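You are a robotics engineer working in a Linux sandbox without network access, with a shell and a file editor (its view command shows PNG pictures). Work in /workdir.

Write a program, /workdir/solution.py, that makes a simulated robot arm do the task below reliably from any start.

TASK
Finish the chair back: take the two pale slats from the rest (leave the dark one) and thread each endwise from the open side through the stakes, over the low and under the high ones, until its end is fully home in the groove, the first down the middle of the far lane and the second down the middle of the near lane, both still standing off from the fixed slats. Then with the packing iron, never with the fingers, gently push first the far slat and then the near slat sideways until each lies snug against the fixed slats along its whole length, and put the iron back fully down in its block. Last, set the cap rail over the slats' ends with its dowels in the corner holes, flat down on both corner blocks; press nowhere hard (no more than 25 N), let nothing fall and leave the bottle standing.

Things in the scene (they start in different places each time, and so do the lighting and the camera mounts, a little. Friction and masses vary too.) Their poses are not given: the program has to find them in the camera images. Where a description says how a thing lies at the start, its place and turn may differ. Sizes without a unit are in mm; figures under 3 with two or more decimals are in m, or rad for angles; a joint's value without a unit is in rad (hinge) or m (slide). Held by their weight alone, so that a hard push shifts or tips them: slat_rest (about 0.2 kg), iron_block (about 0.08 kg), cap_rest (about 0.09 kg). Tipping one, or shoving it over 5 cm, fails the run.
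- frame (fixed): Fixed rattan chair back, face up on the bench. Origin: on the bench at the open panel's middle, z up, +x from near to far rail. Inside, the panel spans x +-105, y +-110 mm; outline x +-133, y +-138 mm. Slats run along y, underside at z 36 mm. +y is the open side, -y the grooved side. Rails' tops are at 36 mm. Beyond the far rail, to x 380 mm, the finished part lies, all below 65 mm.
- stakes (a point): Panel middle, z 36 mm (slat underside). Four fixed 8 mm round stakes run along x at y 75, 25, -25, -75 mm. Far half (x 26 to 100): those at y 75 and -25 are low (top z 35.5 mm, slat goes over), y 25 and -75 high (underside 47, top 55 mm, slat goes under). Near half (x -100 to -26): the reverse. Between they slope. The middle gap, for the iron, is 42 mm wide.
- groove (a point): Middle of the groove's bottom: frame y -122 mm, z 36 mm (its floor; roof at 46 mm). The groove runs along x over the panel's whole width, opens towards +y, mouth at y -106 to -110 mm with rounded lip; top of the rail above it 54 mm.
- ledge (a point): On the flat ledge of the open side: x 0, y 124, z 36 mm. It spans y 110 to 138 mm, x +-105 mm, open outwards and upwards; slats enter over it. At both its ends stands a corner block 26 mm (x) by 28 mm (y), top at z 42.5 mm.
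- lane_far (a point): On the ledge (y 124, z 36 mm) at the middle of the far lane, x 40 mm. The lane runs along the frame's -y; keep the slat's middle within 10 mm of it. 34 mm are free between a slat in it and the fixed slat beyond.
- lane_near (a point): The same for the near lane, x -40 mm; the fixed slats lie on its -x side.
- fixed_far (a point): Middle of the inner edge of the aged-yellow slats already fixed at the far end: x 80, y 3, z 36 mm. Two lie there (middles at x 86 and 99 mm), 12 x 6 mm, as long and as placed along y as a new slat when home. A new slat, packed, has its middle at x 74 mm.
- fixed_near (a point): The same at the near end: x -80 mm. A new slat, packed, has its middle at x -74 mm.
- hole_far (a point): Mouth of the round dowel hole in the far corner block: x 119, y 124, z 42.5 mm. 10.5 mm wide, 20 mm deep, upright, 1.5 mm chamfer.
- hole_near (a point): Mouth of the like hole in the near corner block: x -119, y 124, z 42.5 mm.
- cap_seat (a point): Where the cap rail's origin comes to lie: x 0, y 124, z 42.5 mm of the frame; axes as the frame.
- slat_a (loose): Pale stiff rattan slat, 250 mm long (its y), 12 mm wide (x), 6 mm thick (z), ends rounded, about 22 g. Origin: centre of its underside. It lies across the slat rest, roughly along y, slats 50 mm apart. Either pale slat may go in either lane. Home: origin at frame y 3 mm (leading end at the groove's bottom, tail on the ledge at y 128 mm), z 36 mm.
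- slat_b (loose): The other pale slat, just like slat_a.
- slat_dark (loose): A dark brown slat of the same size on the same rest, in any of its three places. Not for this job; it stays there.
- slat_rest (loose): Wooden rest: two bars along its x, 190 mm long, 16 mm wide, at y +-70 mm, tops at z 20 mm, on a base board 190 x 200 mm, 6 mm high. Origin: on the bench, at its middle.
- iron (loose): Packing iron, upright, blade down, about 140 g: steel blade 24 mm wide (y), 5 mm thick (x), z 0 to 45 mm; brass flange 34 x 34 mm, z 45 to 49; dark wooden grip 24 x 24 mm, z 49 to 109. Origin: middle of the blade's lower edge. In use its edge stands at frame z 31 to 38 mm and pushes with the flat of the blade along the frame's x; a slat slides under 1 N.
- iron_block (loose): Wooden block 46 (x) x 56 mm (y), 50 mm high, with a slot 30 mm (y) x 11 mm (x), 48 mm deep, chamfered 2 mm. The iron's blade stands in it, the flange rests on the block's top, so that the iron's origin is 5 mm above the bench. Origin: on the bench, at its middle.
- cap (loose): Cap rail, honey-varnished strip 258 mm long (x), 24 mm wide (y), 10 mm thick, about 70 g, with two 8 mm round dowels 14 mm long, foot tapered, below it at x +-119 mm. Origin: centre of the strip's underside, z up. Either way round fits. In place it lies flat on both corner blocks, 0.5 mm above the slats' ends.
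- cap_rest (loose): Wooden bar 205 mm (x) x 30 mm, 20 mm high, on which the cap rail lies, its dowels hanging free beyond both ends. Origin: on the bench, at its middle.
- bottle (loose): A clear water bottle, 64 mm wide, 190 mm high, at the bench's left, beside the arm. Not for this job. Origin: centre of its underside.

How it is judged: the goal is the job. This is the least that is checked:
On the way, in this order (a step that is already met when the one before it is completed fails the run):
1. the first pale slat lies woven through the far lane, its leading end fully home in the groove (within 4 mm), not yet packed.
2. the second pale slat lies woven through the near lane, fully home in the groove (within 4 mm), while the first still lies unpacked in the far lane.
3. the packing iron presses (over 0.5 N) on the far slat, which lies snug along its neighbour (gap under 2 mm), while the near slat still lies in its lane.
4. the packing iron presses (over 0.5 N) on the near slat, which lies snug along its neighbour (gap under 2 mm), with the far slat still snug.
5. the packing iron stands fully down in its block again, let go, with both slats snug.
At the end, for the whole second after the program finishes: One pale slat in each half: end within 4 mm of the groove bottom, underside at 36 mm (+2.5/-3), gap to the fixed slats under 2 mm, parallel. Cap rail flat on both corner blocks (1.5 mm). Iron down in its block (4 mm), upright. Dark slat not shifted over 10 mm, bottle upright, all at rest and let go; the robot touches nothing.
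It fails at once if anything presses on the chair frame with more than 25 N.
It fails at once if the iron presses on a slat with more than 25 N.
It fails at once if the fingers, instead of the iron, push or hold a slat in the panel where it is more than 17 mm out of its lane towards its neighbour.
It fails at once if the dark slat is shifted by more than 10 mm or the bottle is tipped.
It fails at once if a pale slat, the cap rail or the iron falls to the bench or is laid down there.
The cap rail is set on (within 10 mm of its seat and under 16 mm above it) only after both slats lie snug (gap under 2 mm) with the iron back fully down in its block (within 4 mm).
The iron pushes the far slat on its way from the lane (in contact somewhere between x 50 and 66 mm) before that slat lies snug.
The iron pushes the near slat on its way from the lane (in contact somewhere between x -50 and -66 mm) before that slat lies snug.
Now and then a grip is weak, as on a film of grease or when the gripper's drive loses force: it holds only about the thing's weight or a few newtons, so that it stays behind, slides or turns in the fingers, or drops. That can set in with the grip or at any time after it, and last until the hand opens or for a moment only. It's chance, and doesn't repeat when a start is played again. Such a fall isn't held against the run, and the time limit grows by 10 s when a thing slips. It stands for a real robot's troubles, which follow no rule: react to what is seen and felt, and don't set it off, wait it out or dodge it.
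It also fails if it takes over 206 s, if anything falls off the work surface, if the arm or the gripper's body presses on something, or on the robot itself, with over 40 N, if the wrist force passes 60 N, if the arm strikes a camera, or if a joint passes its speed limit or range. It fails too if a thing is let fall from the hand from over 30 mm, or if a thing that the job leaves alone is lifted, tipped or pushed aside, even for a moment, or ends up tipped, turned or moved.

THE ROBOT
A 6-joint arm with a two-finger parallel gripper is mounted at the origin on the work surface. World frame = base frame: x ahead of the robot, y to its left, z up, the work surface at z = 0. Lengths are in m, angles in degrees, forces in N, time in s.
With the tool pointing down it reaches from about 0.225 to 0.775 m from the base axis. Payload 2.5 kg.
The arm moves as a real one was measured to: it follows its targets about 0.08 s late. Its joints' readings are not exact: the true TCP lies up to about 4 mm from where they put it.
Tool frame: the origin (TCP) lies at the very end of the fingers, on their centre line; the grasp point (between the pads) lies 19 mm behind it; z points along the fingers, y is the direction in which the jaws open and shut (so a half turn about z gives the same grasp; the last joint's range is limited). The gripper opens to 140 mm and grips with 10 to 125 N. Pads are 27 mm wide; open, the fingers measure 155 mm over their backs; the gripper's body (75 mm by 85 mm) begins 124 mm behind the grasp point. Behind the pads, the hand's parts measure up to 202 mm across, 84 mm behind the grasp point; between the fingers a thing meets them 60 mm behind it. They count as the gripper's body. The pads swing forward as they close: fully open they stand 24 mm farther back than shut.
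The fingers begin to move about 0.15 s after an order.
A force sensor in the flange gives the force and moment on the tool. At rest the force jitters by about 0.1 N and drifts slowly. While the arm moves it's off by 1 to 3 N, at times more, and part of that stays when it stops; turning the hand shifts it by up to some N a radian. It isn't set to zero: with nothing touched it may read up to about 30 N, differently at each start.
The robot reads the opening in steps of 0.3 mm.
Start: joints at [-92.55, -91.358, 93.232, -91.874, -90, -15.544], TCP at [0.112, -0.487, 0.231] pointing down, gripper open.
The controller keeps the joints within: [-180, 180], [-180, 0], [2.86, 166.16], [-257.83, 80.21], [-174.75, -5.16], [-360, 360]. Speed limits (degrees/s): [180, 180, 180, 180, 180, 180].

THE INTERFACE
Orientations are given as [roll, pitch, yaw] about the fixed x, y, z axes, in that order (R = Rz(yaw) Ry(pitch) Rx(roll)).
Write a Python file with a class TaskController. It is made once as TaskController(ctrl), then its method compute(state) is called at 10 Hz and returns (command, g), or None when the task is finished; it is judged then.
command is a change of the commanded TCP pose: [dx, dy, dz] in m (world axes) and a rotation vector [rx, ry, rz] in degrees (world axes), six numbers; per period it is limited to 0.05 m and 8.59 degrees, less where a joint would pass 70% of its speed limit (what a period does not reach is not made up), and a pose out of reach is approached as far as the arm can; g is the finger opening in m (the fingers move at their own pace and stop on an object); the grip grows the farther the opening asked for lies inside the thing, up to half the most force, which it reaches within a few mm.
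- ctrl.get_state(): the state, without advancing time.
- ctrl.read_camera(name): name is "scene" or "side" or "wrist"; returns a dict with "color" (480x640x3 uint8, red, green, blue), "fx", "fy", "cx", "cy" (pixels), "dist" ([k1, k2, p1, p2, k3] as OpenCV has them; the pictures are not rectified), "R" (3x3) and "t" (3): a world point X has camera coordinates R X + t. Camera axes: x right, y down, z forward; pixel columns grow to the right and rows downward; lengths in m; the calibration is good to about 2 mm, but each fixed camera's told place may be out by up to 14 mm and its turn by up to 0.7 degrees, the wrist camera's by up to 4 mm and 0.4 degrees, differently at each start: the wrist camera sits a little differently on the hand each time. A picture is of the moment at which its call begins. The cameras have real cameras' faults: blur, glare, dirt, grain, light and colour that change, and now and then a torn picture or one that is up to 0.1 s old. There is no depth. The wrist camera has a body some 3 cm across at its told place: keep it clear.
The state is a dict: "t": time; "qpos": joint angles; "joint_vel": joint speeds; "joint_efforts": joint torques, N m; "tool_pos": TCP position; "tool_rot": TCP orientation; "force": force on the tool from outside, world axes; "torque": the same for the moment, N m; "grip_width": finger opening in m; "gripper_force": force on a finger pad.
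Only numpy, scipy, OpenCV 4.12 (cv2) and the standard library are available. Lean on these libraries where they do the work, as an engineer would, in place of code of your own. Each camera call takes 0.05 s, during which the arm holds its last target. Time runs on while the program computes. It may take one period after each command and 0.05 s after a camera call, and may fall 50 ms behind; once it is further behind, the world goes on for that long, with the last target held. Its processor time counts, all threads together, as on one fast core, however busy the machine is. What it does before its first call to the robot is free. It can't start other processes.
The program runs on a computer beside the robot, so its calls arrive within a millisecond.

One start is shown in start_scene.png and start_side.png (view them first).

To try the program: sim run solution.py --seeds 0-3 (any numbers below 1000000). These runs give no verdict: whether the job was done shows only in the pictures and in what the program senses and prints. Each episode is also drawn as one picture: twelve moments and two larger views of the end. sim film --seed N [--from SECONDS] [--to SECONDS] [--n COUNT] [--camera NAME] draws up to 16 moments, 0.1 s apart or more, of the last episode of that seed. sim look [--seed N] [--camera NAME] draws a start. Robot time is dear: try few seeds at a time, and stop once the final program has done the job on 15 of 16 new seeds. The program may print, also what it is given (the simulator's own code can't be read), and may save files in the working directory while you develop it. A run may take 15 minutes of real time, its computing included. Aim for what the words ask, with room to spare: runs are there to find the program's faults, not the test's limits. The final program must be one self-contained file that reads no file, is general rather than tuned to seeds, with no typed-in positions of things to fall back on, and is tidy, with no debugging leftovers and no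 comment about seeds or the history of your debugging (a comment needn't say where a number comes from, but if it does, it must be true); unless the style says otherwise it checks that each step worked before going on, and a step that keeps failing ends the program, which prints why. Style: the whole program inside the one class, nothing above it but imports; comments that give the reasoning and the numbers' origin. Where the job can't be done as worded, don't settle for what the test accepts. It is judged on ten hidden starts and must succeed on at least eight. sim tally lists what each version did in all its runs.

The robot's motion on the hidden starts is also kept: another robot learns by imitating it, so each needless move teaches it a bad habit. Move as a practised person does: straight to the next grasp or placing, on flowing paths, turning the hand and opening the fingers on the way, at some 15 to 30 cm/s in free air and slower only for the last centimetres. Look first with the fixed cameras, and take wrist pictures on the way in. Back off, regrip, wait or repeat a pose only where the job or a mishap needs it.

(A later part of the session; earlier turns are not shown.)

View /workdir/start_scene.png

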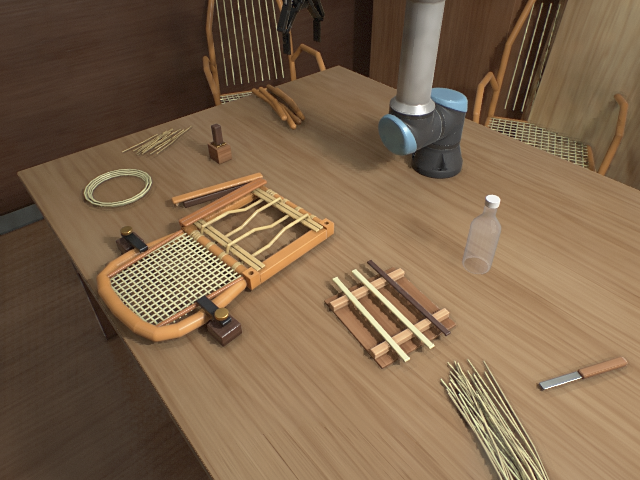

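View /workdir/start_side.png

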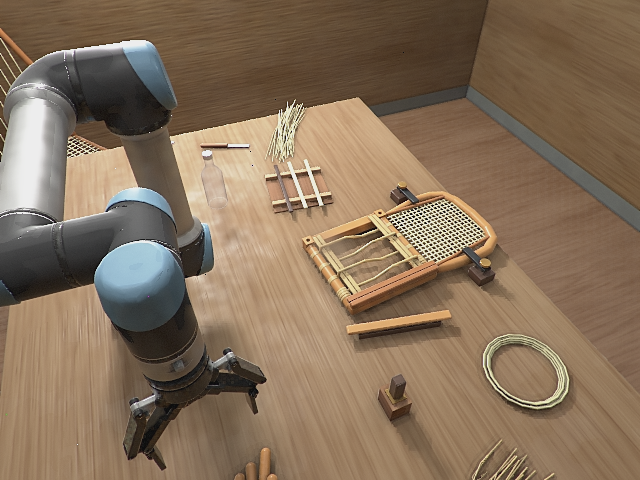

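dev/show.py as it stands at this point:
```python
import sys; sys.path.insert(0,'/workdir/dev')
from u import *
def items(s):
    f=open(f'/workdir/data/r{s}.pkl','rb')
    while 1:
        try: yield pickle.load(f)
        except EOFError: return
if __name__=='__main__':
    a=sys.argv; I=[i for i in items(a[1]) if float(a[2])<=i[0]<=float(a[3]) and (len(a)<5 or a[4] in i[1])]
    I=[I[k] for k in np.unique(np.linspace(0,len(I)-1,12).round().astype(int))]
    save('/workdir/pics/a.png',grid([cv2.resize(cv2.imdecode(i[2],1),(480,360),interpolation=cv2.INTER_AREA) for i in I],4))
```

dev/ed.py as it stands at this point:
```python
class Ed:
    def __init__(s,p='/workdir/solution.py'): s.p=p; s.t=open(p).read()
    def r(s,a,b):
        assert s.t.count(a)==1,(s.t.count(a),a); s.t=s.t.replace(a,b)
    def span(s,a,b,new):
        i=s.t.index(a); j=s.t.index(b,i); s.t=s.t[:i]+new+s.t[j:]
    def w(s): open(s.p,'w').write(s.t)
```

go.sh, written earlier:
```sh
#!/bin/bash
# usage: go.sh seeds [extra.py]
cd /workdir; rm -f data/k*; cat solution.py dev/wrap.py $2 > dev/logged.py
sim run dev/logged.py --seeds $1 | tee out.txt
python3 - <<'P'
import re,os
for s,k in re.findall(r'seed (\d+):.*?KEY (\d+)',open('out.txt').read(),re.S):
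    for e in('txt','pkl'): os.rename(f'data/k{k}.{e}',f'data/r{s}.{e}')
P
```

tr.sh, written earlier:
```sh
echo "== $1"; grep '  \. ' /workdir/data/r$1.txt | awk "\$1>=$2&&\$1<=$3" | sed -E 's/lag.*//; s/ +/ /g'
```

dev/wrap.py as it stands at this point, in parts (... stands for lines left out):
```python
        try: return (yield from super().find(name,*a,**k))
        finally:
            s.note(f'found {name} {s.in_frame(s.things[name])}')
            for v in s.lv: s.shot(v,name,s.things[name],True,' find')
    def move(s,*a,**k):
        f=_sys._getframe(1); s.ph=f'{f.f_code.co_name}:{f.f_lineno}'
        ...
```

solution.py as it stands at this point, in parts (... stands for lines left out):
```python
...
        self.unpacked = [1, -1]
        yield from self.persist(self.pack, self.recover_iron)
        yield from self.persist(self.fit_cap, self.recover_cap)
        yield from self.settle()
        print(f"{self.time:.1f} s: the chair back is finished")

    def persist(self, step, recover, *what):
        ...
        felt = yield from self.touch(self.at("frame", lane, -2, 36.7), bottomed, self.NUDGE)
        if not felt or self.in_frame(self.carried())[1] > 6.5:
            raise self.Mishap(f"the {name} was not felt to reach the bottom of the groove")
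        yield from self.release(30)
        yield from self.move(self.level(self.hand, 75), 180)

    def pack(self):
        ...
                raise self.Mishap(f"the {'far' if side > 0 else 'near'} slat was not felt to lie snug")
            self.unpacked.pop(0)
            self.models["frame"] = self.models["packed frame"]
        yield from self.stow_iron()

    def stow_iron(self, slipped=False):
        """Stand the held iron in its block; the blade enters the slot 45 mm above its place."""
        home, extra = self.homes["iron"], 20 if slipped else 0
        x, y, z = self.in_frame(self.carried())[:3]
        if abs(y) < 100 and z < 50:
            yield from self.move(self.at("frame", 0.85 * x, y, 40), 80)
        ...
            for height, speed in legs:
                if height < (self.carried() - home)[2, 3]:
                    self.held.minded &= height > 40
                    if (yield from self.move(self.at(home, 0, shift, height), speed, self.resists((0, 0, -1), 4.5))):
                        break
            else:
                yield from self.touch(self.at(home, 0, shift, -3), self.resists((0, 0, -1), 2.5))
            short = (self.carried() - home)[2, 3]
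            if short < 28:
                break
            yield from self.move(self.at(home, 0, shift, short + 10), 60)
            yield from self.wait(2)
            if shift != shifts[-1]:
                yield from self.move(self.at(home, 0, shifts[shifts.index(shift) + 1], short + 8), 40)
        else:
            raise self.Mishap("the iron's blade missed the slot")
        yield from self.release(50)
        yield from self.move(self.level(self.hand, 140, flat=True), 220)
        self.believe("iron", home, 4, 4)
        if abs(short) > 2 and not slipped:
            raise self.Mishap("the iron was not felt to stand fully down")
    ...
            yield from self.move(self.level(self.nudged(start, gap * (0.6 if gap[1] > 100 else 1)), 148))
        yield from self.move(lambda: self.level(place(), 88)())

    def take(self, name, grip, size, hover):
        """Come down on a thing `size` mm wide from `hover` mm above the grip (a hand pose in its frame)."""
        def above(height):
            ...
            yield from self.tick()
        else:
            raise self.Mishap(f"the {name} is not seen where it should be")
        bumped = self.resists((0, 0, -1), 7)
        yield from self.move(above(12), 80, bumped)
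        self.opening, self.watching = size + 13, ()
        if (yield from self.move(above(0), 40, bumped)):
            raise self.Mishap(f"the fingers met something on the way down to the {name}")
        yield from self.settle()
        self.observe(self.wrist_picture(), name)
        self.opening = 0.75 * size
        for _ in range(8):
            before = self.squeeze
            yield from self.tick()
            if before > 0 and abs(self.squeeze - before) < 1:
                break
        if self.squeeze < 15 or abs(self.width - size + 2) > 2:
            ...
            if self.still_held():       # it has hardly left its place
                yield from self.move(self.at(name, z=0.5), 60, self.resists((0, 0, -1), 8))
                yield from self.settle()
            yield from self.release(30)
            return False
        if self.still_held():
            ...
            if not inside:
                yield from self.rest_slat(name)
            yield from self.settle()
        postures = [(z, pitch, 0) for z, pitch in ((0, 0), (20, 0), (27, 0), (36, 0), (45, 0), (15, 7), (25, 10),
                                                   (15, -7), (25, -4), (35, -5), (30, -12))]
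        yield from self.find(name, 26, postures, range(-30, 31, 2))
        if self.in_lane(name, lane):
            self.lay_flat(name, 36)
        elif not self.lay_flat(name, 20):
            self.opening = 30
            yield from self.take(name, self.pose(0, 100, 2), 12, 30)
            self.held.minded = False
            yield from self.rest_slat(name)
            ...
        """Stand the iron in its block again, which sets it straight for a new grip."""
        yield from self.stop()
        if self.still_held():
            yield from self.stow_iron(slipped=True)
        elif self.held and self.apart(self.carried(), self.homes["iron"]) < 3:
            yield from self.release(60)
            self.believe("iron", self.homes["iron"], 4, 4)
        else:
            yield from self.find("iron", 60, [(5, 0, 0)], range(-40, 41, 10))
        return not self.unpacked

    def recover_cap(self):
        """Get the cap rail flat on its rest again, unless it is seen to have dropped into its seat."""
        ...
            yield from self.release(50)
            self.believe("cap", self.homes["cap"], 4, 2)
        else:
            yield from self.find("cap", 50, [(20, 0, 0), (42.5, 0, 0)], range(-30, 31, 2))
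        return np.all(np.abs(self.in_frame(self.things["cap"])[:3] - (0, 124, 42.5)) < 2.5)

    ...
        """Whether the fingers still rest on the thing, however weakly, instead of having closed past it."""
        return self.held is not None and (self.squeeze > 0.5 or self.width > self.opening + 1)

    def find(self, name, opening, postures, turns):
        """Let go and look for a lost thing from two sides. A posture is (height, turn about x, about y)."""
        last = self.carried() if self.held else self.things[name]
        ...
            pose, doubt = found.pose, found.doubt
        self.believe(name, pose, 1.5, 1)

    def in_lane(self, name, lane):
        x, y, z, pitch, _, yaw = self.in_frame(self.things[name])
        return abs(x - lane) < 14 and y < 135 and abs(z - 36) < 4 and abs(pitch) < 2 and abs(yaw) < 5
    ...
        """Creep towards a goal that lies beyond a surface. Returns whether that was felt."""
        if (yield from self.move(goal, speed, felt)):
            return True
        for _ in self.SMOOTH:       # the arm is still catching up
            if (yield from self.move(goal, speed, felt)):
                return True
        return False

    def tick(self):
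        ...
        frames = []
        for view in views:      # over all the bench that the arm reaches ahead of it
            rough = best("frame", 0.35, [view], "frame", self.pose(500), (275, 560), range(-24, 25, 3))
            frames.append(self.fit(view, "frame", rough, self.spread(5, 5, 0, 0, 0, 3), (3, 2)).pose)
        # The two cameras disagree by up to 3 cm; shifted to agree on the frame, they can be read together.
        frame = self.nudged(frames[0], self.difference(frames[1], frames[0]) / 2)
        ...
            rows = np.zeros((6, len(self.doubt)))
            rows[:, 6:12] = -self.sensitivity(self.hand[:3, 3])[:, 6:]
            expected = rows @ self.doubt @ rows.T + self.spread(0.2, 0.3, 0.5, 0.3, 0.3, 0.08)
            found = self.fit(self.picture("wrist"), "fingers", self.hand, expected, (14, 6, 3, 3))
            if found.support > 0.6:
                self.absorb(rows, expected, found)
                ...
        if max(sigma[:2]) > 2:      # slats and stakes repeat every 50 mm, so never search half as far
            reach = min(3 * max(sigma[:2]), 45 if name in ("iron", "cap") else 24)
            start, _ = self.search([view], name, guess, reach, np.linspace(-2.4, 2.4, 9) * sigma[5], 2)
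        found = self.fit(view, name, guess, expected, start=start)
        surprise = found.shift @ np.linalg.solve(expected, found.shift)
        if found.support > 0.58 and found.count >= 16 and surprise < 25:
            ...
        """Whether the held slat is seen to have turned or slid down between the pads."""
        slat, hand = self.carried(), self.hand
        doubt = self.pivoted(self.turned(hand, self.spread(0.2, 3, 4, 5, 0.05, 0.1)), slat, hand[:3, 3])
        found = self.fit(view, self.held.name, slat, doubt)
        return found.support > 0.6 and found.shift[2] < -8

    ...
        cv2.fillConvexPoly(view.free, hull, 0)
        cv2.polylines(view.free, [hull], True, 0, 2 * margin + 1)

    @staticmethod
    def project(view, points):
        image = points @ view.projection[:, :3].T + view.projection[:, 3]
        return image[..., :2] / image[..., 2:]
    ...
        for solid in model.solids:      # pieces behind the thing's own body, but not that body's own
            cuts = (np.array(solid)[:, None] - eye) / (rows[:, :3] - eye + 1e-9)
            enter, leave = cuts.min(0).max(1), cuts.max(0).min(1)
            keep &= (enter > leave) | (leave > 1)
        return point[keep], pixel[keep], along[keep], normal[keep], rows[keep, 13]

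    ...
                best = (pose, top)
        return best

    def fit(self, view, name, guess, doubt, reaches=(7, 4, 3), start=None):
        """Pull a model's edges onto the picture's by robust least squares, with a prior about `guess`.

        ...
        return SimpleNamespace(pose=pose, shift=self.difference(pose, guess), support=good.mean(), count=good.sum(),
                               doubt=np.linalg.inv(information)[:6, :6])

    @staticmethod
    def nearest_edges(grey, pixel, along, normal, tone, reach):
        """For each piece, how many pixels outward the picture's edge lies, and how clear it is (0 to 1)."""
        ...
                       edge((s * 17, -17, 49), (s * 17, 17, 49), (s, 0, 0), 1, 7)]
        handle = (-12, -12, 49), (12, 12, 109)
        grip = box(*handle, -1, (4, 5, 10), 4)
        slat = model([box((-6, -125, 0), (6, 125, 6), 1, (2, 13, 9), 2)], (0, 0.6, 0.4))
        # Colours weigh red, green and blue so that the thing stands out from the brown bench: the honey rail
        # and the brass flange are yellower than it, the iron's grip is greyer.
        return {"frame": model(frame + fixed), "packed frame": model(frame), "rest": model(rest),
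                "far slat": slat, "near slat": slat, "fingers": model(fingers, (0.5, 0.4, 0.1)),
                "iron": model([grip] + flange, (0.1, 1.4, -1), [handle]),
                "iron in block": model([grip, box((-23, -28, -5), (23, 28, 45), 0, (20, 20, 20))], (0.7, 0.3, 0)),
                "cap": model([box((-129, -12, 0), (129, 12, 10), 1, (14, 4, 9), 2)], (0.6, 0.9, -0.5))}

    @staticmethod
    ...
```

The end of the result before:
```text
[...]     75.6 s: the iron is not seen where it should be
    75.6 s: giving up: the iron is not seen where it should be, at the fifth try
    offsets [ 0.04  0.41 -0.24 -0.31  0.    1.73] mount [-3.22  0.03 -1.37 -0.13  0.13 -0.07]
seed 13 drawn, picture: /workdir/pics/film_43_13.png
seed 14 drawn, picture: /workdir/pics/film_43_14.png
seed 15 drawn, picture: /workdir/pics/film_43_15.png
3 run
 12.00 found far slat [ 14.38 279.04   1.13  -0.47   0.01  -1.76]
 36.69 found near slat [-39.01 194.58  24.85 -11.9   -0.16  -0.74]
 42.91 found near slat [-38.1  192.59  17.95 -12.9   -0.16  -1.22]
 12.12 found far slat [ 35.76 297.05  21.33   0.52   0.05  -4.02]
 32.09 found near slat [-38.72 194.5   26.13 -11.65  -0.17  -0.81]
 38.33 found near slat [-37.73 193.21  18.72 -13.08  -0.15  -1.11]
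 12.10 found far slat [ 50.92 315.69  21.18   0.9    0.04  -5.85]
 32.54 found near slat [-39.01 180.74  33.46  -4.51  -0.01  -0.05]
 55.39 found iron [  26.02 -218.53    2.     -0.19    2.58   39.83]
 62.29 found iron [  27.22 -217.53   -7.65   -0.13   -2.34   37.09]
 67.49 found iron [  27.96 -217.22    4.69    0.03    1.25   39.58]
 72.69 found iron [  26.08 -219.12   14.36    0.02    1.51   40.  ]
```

```bash
cd /workdir/dev; python3 - <<'E'
from show import *
save('../pics/a.png',grid([cv2.resize(cv2.imdecode(i[2],1),(480,360)) for s in (13,14,15) for i in [i for i in items(s) if 'find' in i[1]][:6]],4))
E
bash tr.sh 14 33.8 36; bash tr.sh 14 40.2 42; bash tr.sh 15 52.7 53.6; sim film --seed 14 --from 26 --to 41 --n 6; sim film --seed 15 --from 52.8 --to 61 --n 9 --camera side
```

View /workdir/pics/a.png

```text
== 14
 33.92 . take:249 [ -7. 226.4 115.4 -5.7 -0.1 0.2] F [12.3 6.5 -4.2] w 30.1 g 0.0
 34.02 . take:249 [-10.7 234.3 106.9 -6.3 -0.1 0.2] F [12.8 7.4 -4. ] w 30.1 g 0.0
 34.12 . take:249 [-14.6 242.8 97.9 -7. -0.1 0.2] F [12.3 7.6 -5.1] w 30.1 g 0.0
 34.27 . take:249 [-18.6 251.8 88.4 -7.7 -0.1 0.3] F [11.9 7.3 -4.3] w 30.1 g 0.0
 34.38 . take:249 [-22.2 259.8 79.9 -8.4 -0.1 0.3] F [12.1 7.1 -4.5] w 30.1 g 0.0
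 34.48 . take:249 [-26.1 268.3 70.9 -9.1 -0.1 0.3] F [12.2 7.7 -4.3] w 30.1 g 0.0
 34.62 . take:257 [-30. 277.4 61.4 -9.8 -0.2 0.3] F [12.3 7. -3.7] w 30.1 g 0.0
 34.73 . take:257 [-33.4 285. 53. -10.4 -0.2 0.2] F [11.8 6.8 -4.4] w 30.1 g 0.0
 34.83 . take:259 [-36.6 291.8 44. -11. -0.2 0.2] F [11.4 8.1 -5. ] w 30.1 g 0.0
 34.92 . take:259 [-38.7 296. 35.2 -11.4 -0.2 0.2] F [11.9 8.2 -4.2] w 30.1 g 0.0
 35.02 . take:259 [-39.8 297.2 27.2 -11.6 -0.2 0.2] F [11.5 8.5 -4.7] w 25.1 g 0.0
 35.12 . take:259 [-40.1 296.6 20.4 -11.6 -0.1 0.1] F [11.2 7.6 -4.6] w 25.1 g 0.0
 35.23 . take:259 [-40.1 295.5 15.3 -11.6 -0.1 0.1] F [12. 8. -4.9] w 25.1 g 0.0
 35.33 . take:259 [-40. 294.9 11.7 -11.6 -0.2 0.1] F [11.8 9.1 -4.4] w 25.1 g 0.6
 35.42 . take:259 [-40. 294.4 9.4 -11.6 -0.2 0.1] F [11.9 8.8 -3.7] w 25.1 g 0.6
 35.52 . take:259 [-39.9 294.2 8.3 -11.6 -0.2 0.1] F [11.5 9. -3.7] w 25.1 g 0.6
 35.67 . take:259 [-39.9 294.1 8. -11.6 -0.2 0.1] F [10.9 9. -2.3] w 25.1 g 1.4
 35.77 . take:259 [-39.8 294.2 8.1 -11.6 -0.2 0.1] F [11. 8. -0.3] w 15.2 g 2.2
 35.88 . take:259 [-39.7 294.2 8.3 -11.6 -0.2 0.1] F [10.7 8. -1.1] w 10.2 g 34.8
 35.98 . take:259 [-39.7 294.2 8.3 -11.6 -0.2 0.1] F [10.8 8. -0.9] w 10.2 g 34.8
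== 14
 40.23 . take:249 [-18.6 280.5 82.4 -8.6 -0.1 0.3] F [11. 7. -4.6] w 30.1 g 0.0
 40.33 . take:249 [-23.4 284.2 70.7 -9.6 -0.1 0.3] F [11.3 8.3 -4.7] w 30.1 g 0.0
 40.48 . take:257 [-28.3 288.1 58.5 -10.6 -0.1 0.3] F [11.9 7.3 -3.5] w 30.1 g 0.0
 40.58 . take:257 [-32.6 291.3 47.6 -11.4 -0.1 0.3] F [11.1 7.8 -4.1] w 30.1 g 0.0
 40.68 . take:259 [-36.5 294.1 36.4 -12.2 -0.1 0.3] F [11.6 7.7 -4.4] w 30.1 g 0.0
 40.78 . take:259 [-39.1 295.3 26.2 -12.7 -0.1 0.2] F [11.1 6.6 -3.9] w 30.1 g 0.3
 40.88 . take:259 [-40.2 295.1 17.5 -13. -0.1 0.1] F [11.5 8.1 -4.5] w 25.1 g 0.0
 40.98 . take:259 [-40.4 294. 10.5 -13. -0.1 0.1] F [11.6 9. -3.5] w 25.1 g 0.6
 41.08 . take:259 [-39.7 293.3 6.9 -13. -0.3 0.1] F [-13.5 16.1 60.1] w 25.1 g 32.7
== 15
 52.74 . pack:147 [ 49. -321. 118. -0. 0. 34.4] F [-4.6 -3.6 7.3] w 22.6 g 60.9
 52.84 . pack:147 [ 48.6 -316.6 135.7 -0.1 -0. 33.9] F [-4.1 -4.6 7.2] w 22.6 g 60.9
 52.94 . pack:147 [ 47.3 -305.3 148. -0.1 -0. 32.6] F [-4.2 -4.6 8.1] w 22.6 g 60.9
 53.04 . pack:147 [ 45.2 -285.9 154. -0.1 -0. 30.6] F [-4. -4.9 8.5] w 22.6 g 60.9
 53.14 . pack:147 [ 42.3 -261.2 155.8 -0. -0. 28. ] F [-4.4 -4.1 8.1] w 24.2 g 0.0
 53.24 . pack:147 [ 39.7 -237.6 156.1 -0. -0. 25.6] F [-4.5 -3.5 7.9] w 24.2 g 0.0
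 53.34 . pack:147 [ 38.2 -225.4 156.1 -0. -0. 24.4] F [-4.3 -3.1 8.1] w 18.3 g 0.0
 53.44 . pack:147 [ 38.7 -228.4 156.1 -0. -0. 24.7] F [-4.3 -2. 8.4] w 18.0 g 0.0
 53.54 . pack:147 [ 40.2 -242.5 156. -0. -0. 26.1] F [-4.2 -3.8 8.6] w 18.0 g 0.0
picture: /workdir/dev/pics/part_0_14.png
picture: /workdir/dev/pics/part_1_15.png
```

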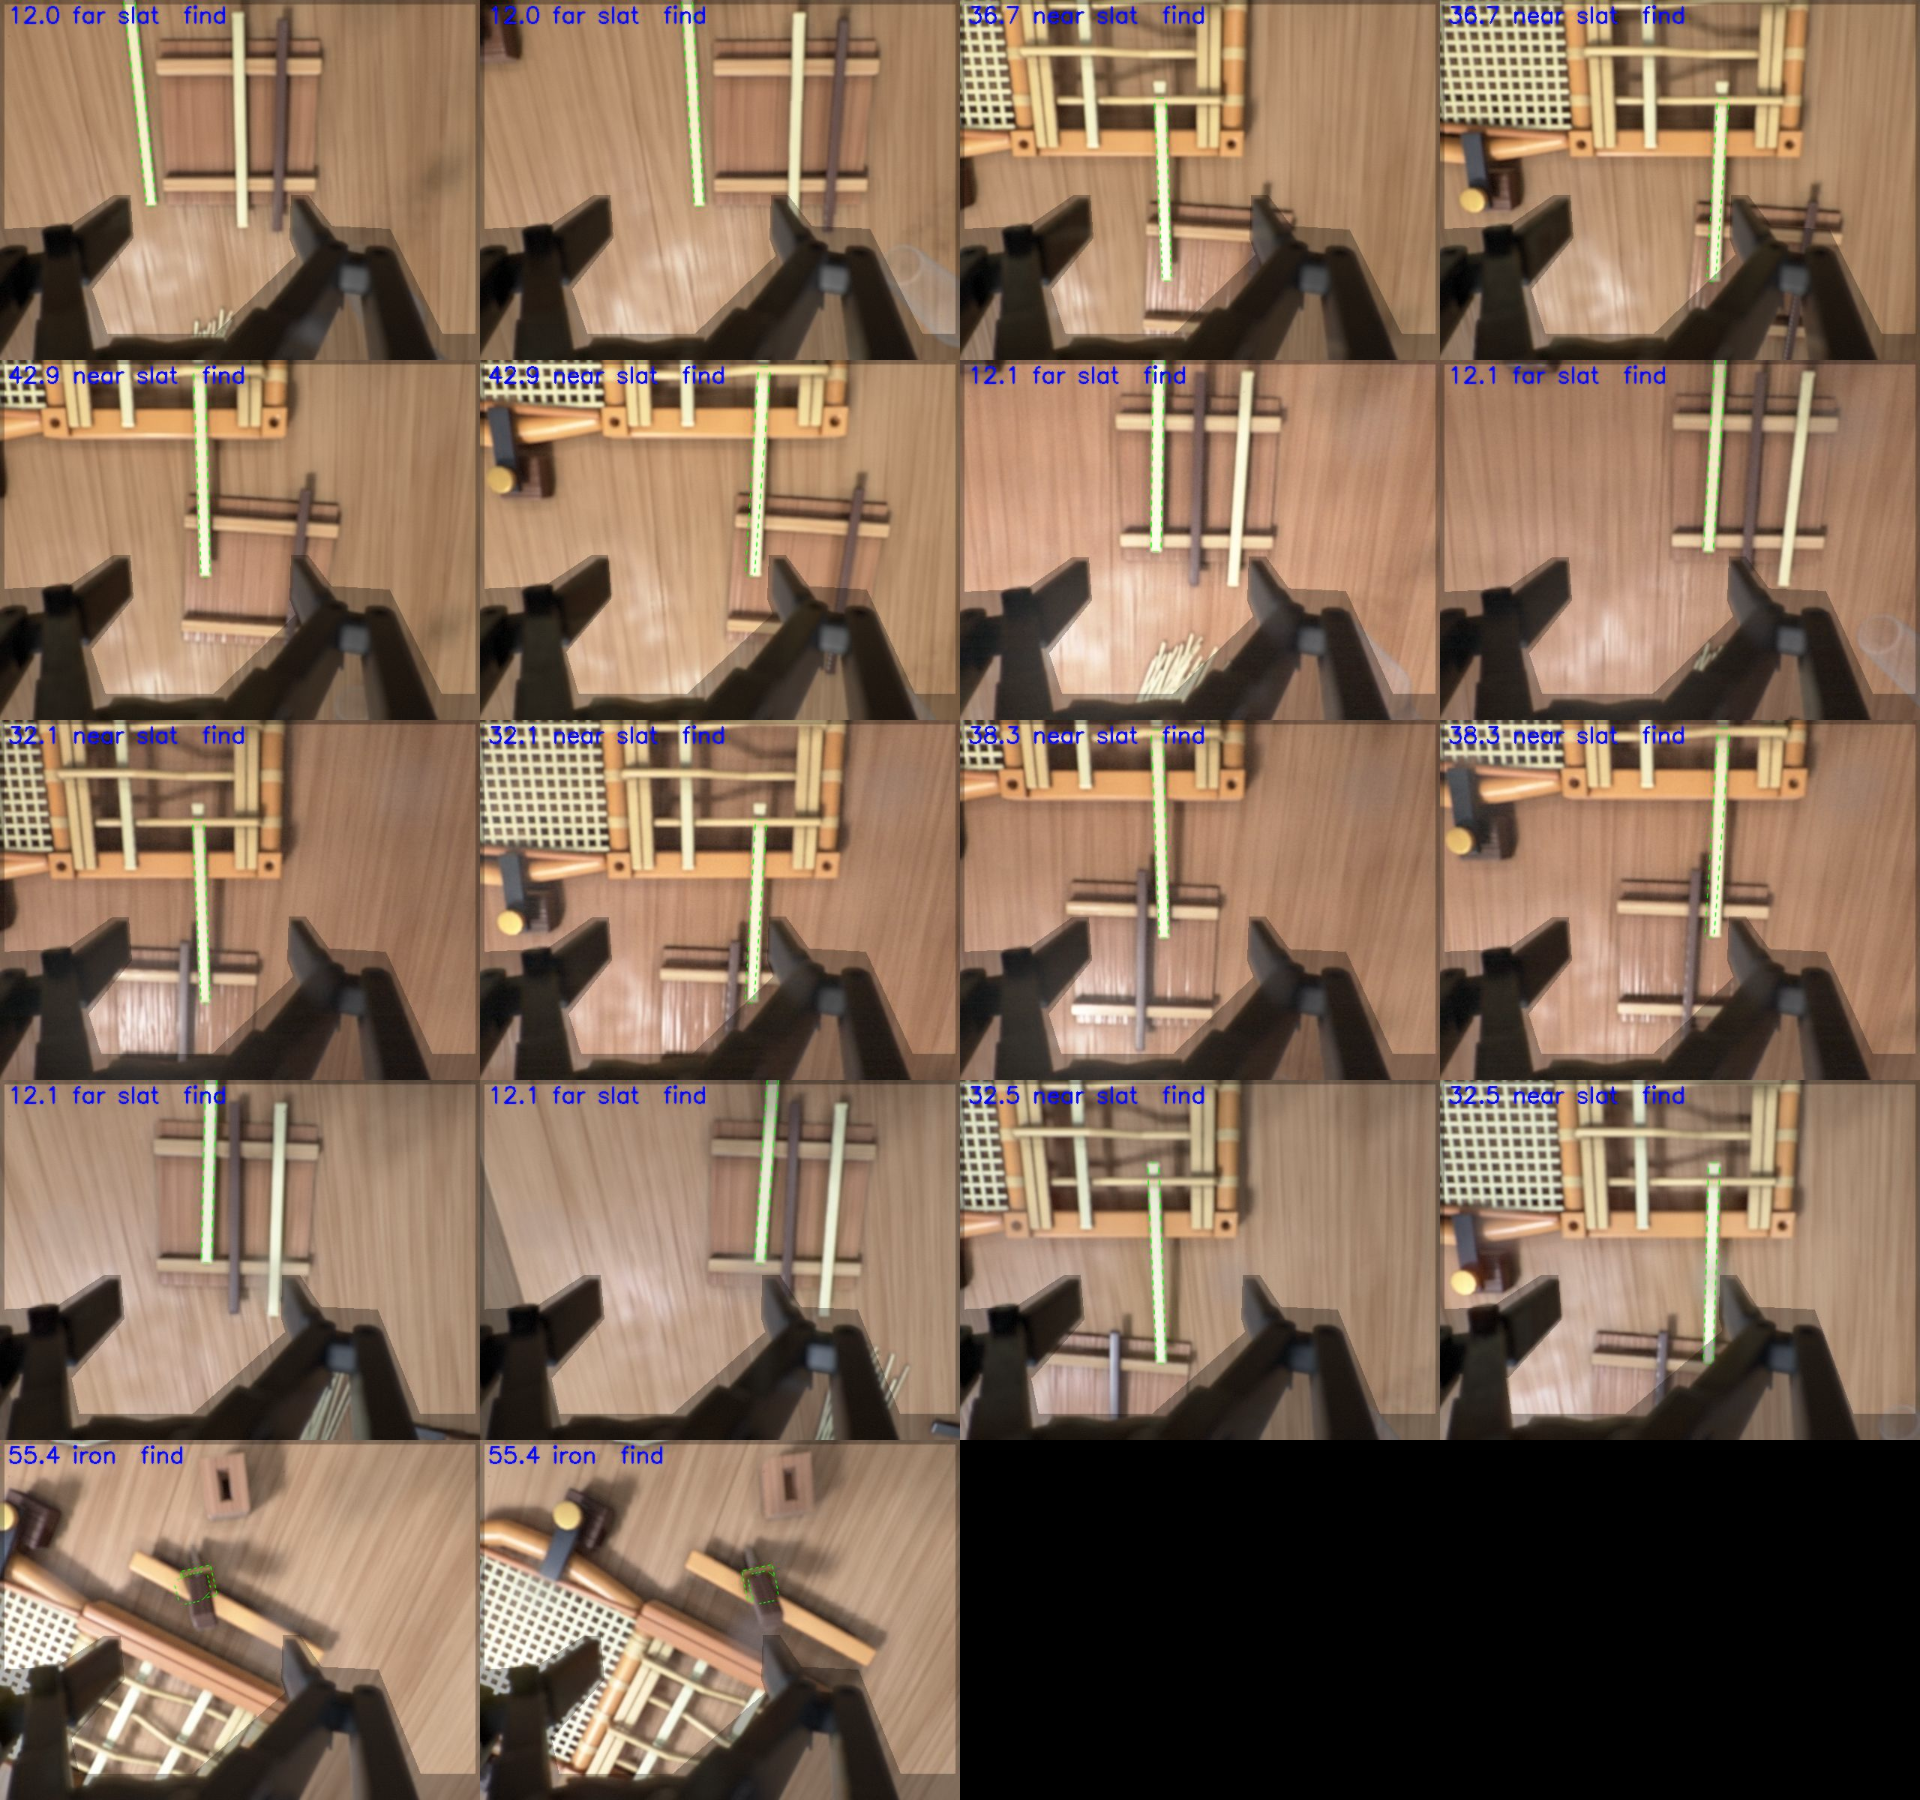

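```bash
cd /workdir/dev; cp ../data/r1[345].* ../data/old; python3 - <<'E'
from ed import *
e=Ed()
e.span("    def fit(self","    @staticmethod\n    def nearest_edges",'''    def fit(self, views, name, guess, doubt, reaches=(7, 4, 3), start=None):
        """Pull a model's edges onto the pictures' by robust least squares, with a prior about `guess`.

        A seventh unknown takes up the pixel or so by which glare widens everything bright.
        """
        colour = self.models[name].colour / 255
        greys = [cv2.transform(np.square(view.image, dtype=np.float32), colour) for view in views]
        prior = np.linalg.inv(block_diag(doubt, 0.5) + 1e-8 * np.eye(7))
        pose = guess if start is None else start
        for reach in reaches:
            rows = np.vstack([self.measure(view, grey, name, pose, reach) for view, grey in zip(views, greys)])
            if len(rows) < 8:
                return SimpleNamespace(pose=guess, shift=np.zeros(6), doubt=doubt, support=0.0, count=0)
            offset, trust, slope = rows[:, 0], rows[:, 1], rows[:, 2:]
            pull, step = prior @ [*self.difference(pose, guess), 0], np.zeros(7)
            for scale in (reach, 2, 1, 0.7, 0.7):
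                weight = trust / (1 + ((offset - slope @ step) / scale) ** 2) / 0.7 ** 2
                information = slope.T @ (slope * weight[:, None]) + prior
                step = np.linalg.solve(information, slope.T @ (weight * offset) - pull)
            pose = self.nudged(pose, step)
        good = (np.abs(offset - slope @ step) < 1.2) & (trust > 0.15)
        return SimpleNamespace(pose=pose, shift=self.difference(pose, guess), support=good.mean(), count=good.sum(),
                               doubt=np.linalg.inv(information)[:6, :6])

    def measure(self, view, grey, name, pose, reach):
        """A row for each visible piece: the edge's offset, its clearness, and how the unknowns change it."""
        point, pixel, along, normal, tone = self.visible(view, name, pose)
        if not len(point):
            return np.zeros((0, 9))
        moves = [*np.eye(3), *(np.cross(np.radians(axis), point - pose[:3, 3]) for axis in np.eye(3))]
        slopes = [np.sum((self.project(view, point + 0.01 * move) - pixel) * normal, 1) / 0.01 for move in moves]
        return np.column_stack([*self.nearest_edges(grey, pixel, along, normal, tone, reach), *slopes, tone])

''')
e.r('self.fit(view, "frame"','self.fit([view], "frame"');e.r('self.fit(self.picture("wrist"),','self.fit([self.picture("wrist")],');e.r('self.fit(view, name, guess','self.fit([view], name, guess');e.r('self.fit(view, self.held','self.fit([view], self.held')
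e.r("if before > 0 and abs","if before > 15 and abs")
e.r('''    def take(self, name, grip, size, hover):''','''    def take(self, name, grip, size, hover, warily=False):''')
e.r('''        bumped = self.resists((0, 0, -1), 7)
        yield from self.move(above(12), 80, bumped)
        self.opening, self.watching = size + 13, ()
        if (yield from self.move(above(0), 40, bumped)):
''','''        if warily:      # it fell, so anything may lie beside it
            self.opening, self.watching = size + 12, ()
            yield from self.settle()
        bumped = self.resists((0, 0, -1), 3 if warily else 7)
        yield from self.move(above(12), 12 if warily else 80, bumped)
        self.opening, self.watching = size + 12, ()
        if (yield from self.touch(above(0), bumped, 9 if warily else 40)):
''')
e.r('''        yield from self.settle()
        self.observe(self.wrist_picture(), name)''','''        self.observe(self.wrist_picture(), name)''')
e.r("        for _ in self.SMOOTH:       # the arm is still catching up\n            if (yield from self.move(goal, speed, felt)):\n                return True\n        return False","        for _ in self.SMOOTH[1:]:       # the arm is still catching up\n            if (yield from self.move(goal, speed, felt)):\n                return True\n        return False")
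e.span("        postures = [(z, pitch, 0)","        if self.in_lane(name, lane):\n            self.lay",'''        postures = [self.matrix([0, 0, z, pitch, 0, 0]) for z, pitch in (
            (0, 0), (20, 0), (36, 0), (48, 0), (15, 7), (25, 10), (15, -7), (30, -5), (30, -12))]
        yield from self.find(name, name, postures, np.arange(-30, 31, 1.5), (4, 0.1, 2))
''')
e.r("yield from self.take(name, self.pose(0, 100, 2), 12, 30)","yield from self.take(name, self.pose(0, 100, 2), 12, 20, warily=True)")
e.r('''            yield from self.find("iron", 60, [(5, 0, 0)], range(-40, 41, 10))
        return not self.unpacked
''','''            lying = [self.matrix([0, 0, z, lean, 0, 0]) @ self.pose(yaw=roll) for roll in (0, 90)
                     for z, lean in ((17, 95), (17, 80), (42, 90), (62, 90), (35, 60), (45, 30), (50, 0))]
            yield from self.find("iron", "fallen iron", lying, range(0, 360, 10), (10, 10, 5))
            self.things["iron"] = self.things["iron"] @ self.pose(z=-50)
            if self.apart(self.things["iron"], self.homes["iron"]) < 15 and self.things["iron"][2, 2] > 0.9:
                self.believe("iron", self.homes["iron"], 6, 6)
            else:
                yield from self.raise_iron()
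        return not self.unpacked

    def raise_iron(self):
        """Stand a fallen iron in its block. The hand leans one way to take it and the other way to set it."""
        up = self.things["iron"][2, :3]     # the vertical, in the iron's frame
        face = 90 * round(np.degrees(np.arctan2(up[0], -up[1])) / 90)
        slant = min(58, np.degrees(np.arccos(up[2])))
        grips = [self.pose(z=80, yaw=face) @ self.matrix([0, 0, 0, slant, 0, 0]) @ self.pose(yaw=way) for way in (0, 180)]
        grip = max(grips, key=lambda grip: (self.things["iron"] @ grip)[:3, 0] @ self.hand[:3, 0])
        self.opening = 45
        yield from self.move(self.at(self.things["iron"] @ grip, z=110))
        yield from self.take("iron", grip, 24, 40, warily=True)
        yield from self.move(self.level(self.carried(), 140), 100)
        # Of the blade's two ways into the slot, take the one that leans the hand towards the robot.
        home = min((self.homes["iron"] @ self.pose(yaw=way) for way in (0, 180)),
                   key=lambda home: (home @ grip)[:2, 2] @ home[:2, 3])
        yield from self.move(self.at(home, z=105))
        yield from self.settle()
        yield from self.stow_iron(home, slipped=True)
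''')
e.r('''    def stow_iron(self, slipped=False):''','''    def stow_iron(self, home, slipped=False):''')
e.r('''        home, extra = self.homes["iron"], 20 if slipped else 0
''','''        def over(shift, height):
            return self.level(self.nudged(home, [*shift * across, 0, 0, 0]), home[2, 3] + height)

        across, extra = np.cross((0, 0, 1), (home @ np.linalg.inv(self.held.hold))[:3, 0]), 20 if slipped else 0
''')
e.r("self.at(home, 0, shift, height)","over(shift, height)");e.r("self.at(home, 0, shift, -3)","over(shift, -3)");e.r("self.at(home, 0, shift, short + 10)","over(shift, short + 10)");e.r("self.at(home, 0, shifts[shifts.index(shift) + 1], short + 8)","over(shifts[shifts.index(shift) + 1], short + 8)")
e.r('self.believe("iron", home, 4, 4)','self.believe("iron", self.homes["iron"], 4, 4)')
e.r("yield from self.stow_iron()",'yield from self.stow_iron(self.homes["iron"])');e.r("yield from self.stow_iron(slipped=True)",'yield from self.stow_iron(self.homes["iron"], slipped=True)')
e.r('''yield from self.find("cap", 50, [(20, 0, 0), (42.5, 0, 0)], range(-30, 31, 2))''','''postures = [self.matrix([0, 0, z, roll, 0, 0]) for z in (12, 50) for roll in (0, 55, -55, 90, -90, 180)]
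            yield from self.find("cap", "fallen cap", postures, range(-30, 31, 2), (10, 5, 2))''')
e.span("    def find(self","    def in_lane",'''    def find(self, name, model, postures, turns, tilts):
        """Let go and look for a lost thing from two sides, trying each way it may have come to lie."""
        last = self.carried() if self.held else self.things[name]
        last = self.pose(*last[:2, 3], 0, self.vector(last)[5])
        yield from self.release(self.width + 14 if self.squeeze > 0.5 else self.width)
        yield from self.move(self.level(self.hand, 170), 200)
        self.opening = 120
        over, views = self.pose(*last[:2, 3], 205, self.vector(self.hand)[5]), []
        for side in (-40, 85):
            yield from self.move(self.at(over, side, 20))
            yield from self.wait(5)
            views.append(self.wrist_picture())
        others = [self.things["frame"] @ self.pose(side * 92) for side in (1, -1)]
        others += [self.things[other] for other in ("far slat", "near slat") if other != name]
        taken = [(pose, (14, 125)) for pose in others if "slat" in name]
        matches = []
        for posture in postures:
            pose, _ = self.search(views, model, last @ posture, 130, turns, 3, taken)
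            pose = self.fit(views, model, pose, self.turned(pose, self.spread(10, 10, 10, *tilts)), (7, 5, 4, 3)).pose
            matches.append(self.search(views, model, pose, 0, [0], 0.7))
        pose, score = max(matches, key=lambda match: match[1])
        if score < 0.35:
            raise self.Failure(f"the {name} is lost")
        self.believe(name, pose, 0.8, 0.5)

''')
e.r('''                "iron in block":''','''                "fallen iron": model([box(*solid, tone, (7, 7, 8), radius) for solid, tone, radius in parts],
                                     (0.3, 1.2, -0.7), [solid for solid, _, _ in parts]),
                "fallen cap": model([rail] + dowels, (0.6, 0.9, -0.5), [strip]),
                "iron in block":''')
e.r('''model([box((-129, -12, 0), (129, 12, 10), 1, (14, 4, 9), 2)], (0.6''','''model([rail], (0.6''')
e.r('''        slat = model([box(''','''        # A fallen iron is searched for about its middle, 50 mm above its origin: blade, flange, grip.
        parts = [(((-2.5, -12, -50), (2.5, 12, -5)), 0, 0), (((-17, -17, -5), (17, 17, -1)), 0, 0),
                 (((-12, -12, -1), (12, 12, 59)), -1, 3)]
        strip = (-129, -12, 0), (129, 12, 10)
        rail = box(*strip, 1, (14, 4, 9), 2)
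        dowels = [box((x - 4, -4, -14), (x + 4, 4, 2), 1, (3, 3, 3), 2.5) for x in (119, -119)]
        slat = model([box(''')
e.r("keep &= (enter > leave) | (leave > 1)","keep &= (enter > leave) | (leave > 0.999)")
e.r('''        yield from self.release(30)
        yield from self.move(self.level(self.hand, 75), 180)''','''        self.believe(name, self.carried(), 1, 1)
        yield from self.release(30)
        yield from self.move(self.level(self.hand, 75), 180)''')
e.w()
e=Ed('wrap.py')
e.r("s.shot(v,name,s.things[name],True,' find')","s.shot(v,a[0],s.things[name]@s.pose(z=0),True,' find')")
e.w()
E
cat > f2.py <<'E'
def _run(s):
    s.sent=s.told; s.survey(); s.calibrate_mount(); s.halt(); s.unpacked=[]
    s.watching=('frame',); yield from s.move(s.at('frame',-60,-30,190))
    for share in (.25,.55,1):
        s.opening,s.watching=60,('iron',)
        yield from s.move(s.at('iron',z=150)); yield from s.take('iron',s.pose(z=66),24,58); s.homes['iron']=s.things['iron']
        yield from s.move(s.at('iron',z=85),200); a=s.at('iron',z=85)()
        def drop():
            yield from s.move(s.at(s.nudged(a,share*s.difference(s.at('frame',10,0,88)(),a))))
            s.opening=25; yield from s.wait(1); s.held.minded=False; yield from s.wait(1); s.opening=18; raise s.Mishap('dropped')
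        yield from s.persist(drop,s.recover_iron)
TaskController.run=_run
E
cat > f3.py <<'E'
def _run(s):
    s.sent=s.told; s.survey(); s.calibrate_mount(); s.halt(); s.unpacked=[]
    s.watching=('frame',); yield from s.move(s.at('frame',-60,-30,190)); s.watching=()
    try: yield from s.fit_cap()
    except s.Mishap:
        s.held.minded=False; s.watching=(); yield from s.recover_cap()
TaskController.run=_run
TaskController.FAULTS=[('cap',lambda p,s:p[2]>60 and s.apart(s.carried(),s.homes['cap'])>(0,25,150)[s.key%3],25,2)]
E
cat > fnd.py <<'E'
from show import *
save('/workdir/pics/a.png',grid([cv2.imdecode(i[2],1)[:400] for s in sys.argv[1:] for i in [i for i in items(s) if 'find' in i[1]][:8:2]],3))
E
./go.sh 16-17 dev/f2.py; ./go.sh 18-21 dev/f3.py; grep -h -E "found" ../data/r{16,17,18,19,20,21}.txt; python3 fnd.py 16 17 18 19 20 21
```

View /workdir/pics/a.png

```text
seed 16: ran (15.64 s, 1.74 s of it while the program computed)
  peaks (forces smoothed over 0.04 s; joint_speed as a share of its limit): {'wrist_N': 5.29, 'joint_speed': 0.5}
  printed:
    /workdir/dev/logged.py:423: UserWarning: Gimbal lock detected. Setting third angle to zero since it is not possible to uniquely determine all angles.
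      pose, _ = self.search(views, model, last @ posture, 130, turns, 3, taken)
    KEY 742741
    7.0 s: dropped
      rel iron [ -18.85 -205.81   88.93    0.     -0.05  -13.69]
    14.0 s: the iron is not seen where it should be
    Traceback (most recent call last):
      File "/workdir/dev/logged.py", line 992, in compute
        try: r=super().compute(st)
               ~~~~~~~~~~~~~~~^^^^
      File "/workdir/dev/logged.py", line 54, in compute
        next(self.job)
        ~~~~^^^^^^^^^^
      File "/workdir/dev/logged.py", line 1017, in _run
        yield from s.persist(drop,s.recover_iron)
      File "/workdir/dev/logged.py", line 96, in persist
        if not (attempt and (yield from recover(*what))):
                             ^^^^^^^^^^^^^^^^^^^^^^^^^
      File "/workdir/dev/logged.py", line 352, in recover_iron
        yield from self.find("iron", "fallen iron", lying, range(0, 360, 10), (10, 10, 5))
      File "/workdir/dev/logged.py", line 967, in find
        try: return (yield from super().find(name,*a,**k))
                     ^^^^^^^^^^^^^^^^^^^^^^^^^^^^^^^^^^^^
      File "/workdir/dev/logged.py", line 410, in find
        yield from self.release(self.width + 14 if self.squeeze > 0.5 else self.width)
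      File "/workdir/dev/logged.py", line 977, in release
        print(f'  rel {s.held.name}',s.in_frame(s.carried())); yield from super().release(o)
                       ^^^^^^^^^^^
    AttributeError: 'NoneType' object has no attribute 'name'
    
    offsets [ 0.04  0.27 -0.11 -0.46  0.08  2.31] mount [ 0.09 -2.36 -0.32 -0.18  0.03 -0.01]
seed 17: ran (7.87 s, 0.42 s of it while the program computed)
  peaks (forces smoothed over 0.04 s; joint_speed as a share of its limit): {'wrist_N': 3.3, 'joint_speed': 0.27}
  printed:
    KEY 725983
    Traceback (most recent call last):
      File "/workdir/dev/logged.py", line 992, in compute
        try: r=super().compute(st)
               ~~~~~~~~~~~~~~~^^^^
      File "/workdir/dev/logged.py", line 54, in compute
        next(self.job)
        ~~~~^^^^^^^^^^
      File "/workdir/dev/logged.py", line 1013, in _run
        yield from s.move(s.at('iron',z=85),200); a=s.at('iron',z=85)()
        ^^^^^^^^^^^^^^^^^^^^^^^^^^^^^^^^^^^^^^^^
      File "/workdir/dev/logged.py", line 973, in move
        r=yield from super().move(*a,**k)
          ^^^^^^^^^^^^^^^^^^^^^^^^^^^^^^^
      File "/workdir/dev/logged.py", line 456, in move
        yield from self.tick()
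      File "/workdir/dev/logged.py", line 475, in tick
        raise self.Mishap(f"the grip on the {held.name} gave way")
    program.TaskController.Mishap: the grip on the iron gave way
    
    offsets [-0.01  0.16 -0.14 -0.27 -0.43  1.41] mount [-0.04  2.08 -0.98 -0.11 -0.03  0.09]
seed 16 drawn, picture: /workdir/pics/film_45_16.png
seed 17 drawn, picture: /workdir/pics/film_45_17.png
2 run
seed 18: ran (1.77 s, 0.37 s of it while the program computed)
  peaks (forces smoothed over 0.04 s; joint_speed as a share of its limit): {'wrist_N': 0.03, 'joint_speed': 0.0}
  printed:
    KEY 945449
    0.0 s: giving up: the fixed cameras do not show the cap rail
    offsets [ 0.    0.3  -0.15 -0.3   0.    1.7 ] mount [0. 0. 0. 0. 0. 0.]
seed 19: ran (13.4 s, 1.9 s of it while the program computed)
  peaks (forces smoothed over 0.04 s; joint_speed as a share of its limit): {'wrist_N': 9.61, 'joint_speed': 0.47}
  printed:
    KEY 935228
    7.8 INJECT cap 25 2 [ 22.92 -86.82  89.27   0.08   0.16   0.72]
      rel cap [13.71  0.9  89.25  0.04  0.03  0.65]
    offsets [ 0.03  0.33 -0.09 -0.28 -0.23  1.33] mount [-1.66 -0.7   1.46  0.04  0.1   0.13]
seed 20: ran (12.38 s, 1.68 s of it while the program computed)
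  peaks (forces smoothed over 0.04 s; joint_speed as a share of its limit): {'wrist_N': 7.75, 'joint_speed': 0.47}
  printed:
    KEY 608155
    7.3 INJECT cap 25 2 [ -97.08 -286.31  149.81   -0.09   -0.02  -23.37]
      rel cap [ -77.38 -203.42  150.6    -0.04   -0.01  -18.63]
    offsets [ 0.    0.3  -0.08 -0.23 -0.1   1.99] mount [ 0.46 -0.35 -0.28  0.01  0.1  -0.13]
seed 21: ran (12.51 s, 1.71 s of it while the program computed)
  peaks (forces smoothed over 0.04 s; joint_speed as a share of its limit): {'wrist_N': 11.8, 'joint_speed': 0.5}
  printed:
    KEY 904582
    7.1 INJECT cap 25 2 [  62.14 -282.19   91.66   -0.08   -0.02   -4.4 ]
      rel cap [  49.28 -196.27   92.7    -0.02   -0.01   -3.39]
    offsets [-0.01  0.21 -0.07 -0.25 -0.02  1.83] mount [ 0.88  1.1   0.42 -0.04 -0.02 -0.12]
seed 19 drawn, picture: /workdir/pics/film_49_19.png
seed 20 drawn, picture: /workdir/pics/film_49_20.png
seed 21 drawn, picture: /workdir/pics/film_49_21.png
4 run
  9.23 found iron [ 55.79 -89.58  44.47  30.89 -22.   -15.81]
 14.34 found iron [ 78.25 -69.26   4.69  30.89 -22.   -15.81]
 10.58 found cap [ 40.44  15.83  46.43 -78.43  -2.96   0.02]
  9.79 found cap [ -69.69 -162.82    1.49  -20.07    0.3   -10.1 ]
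  9.88 found cap [  55.61 -178.47   12.42  -96.37    0.96   -2.82]
```

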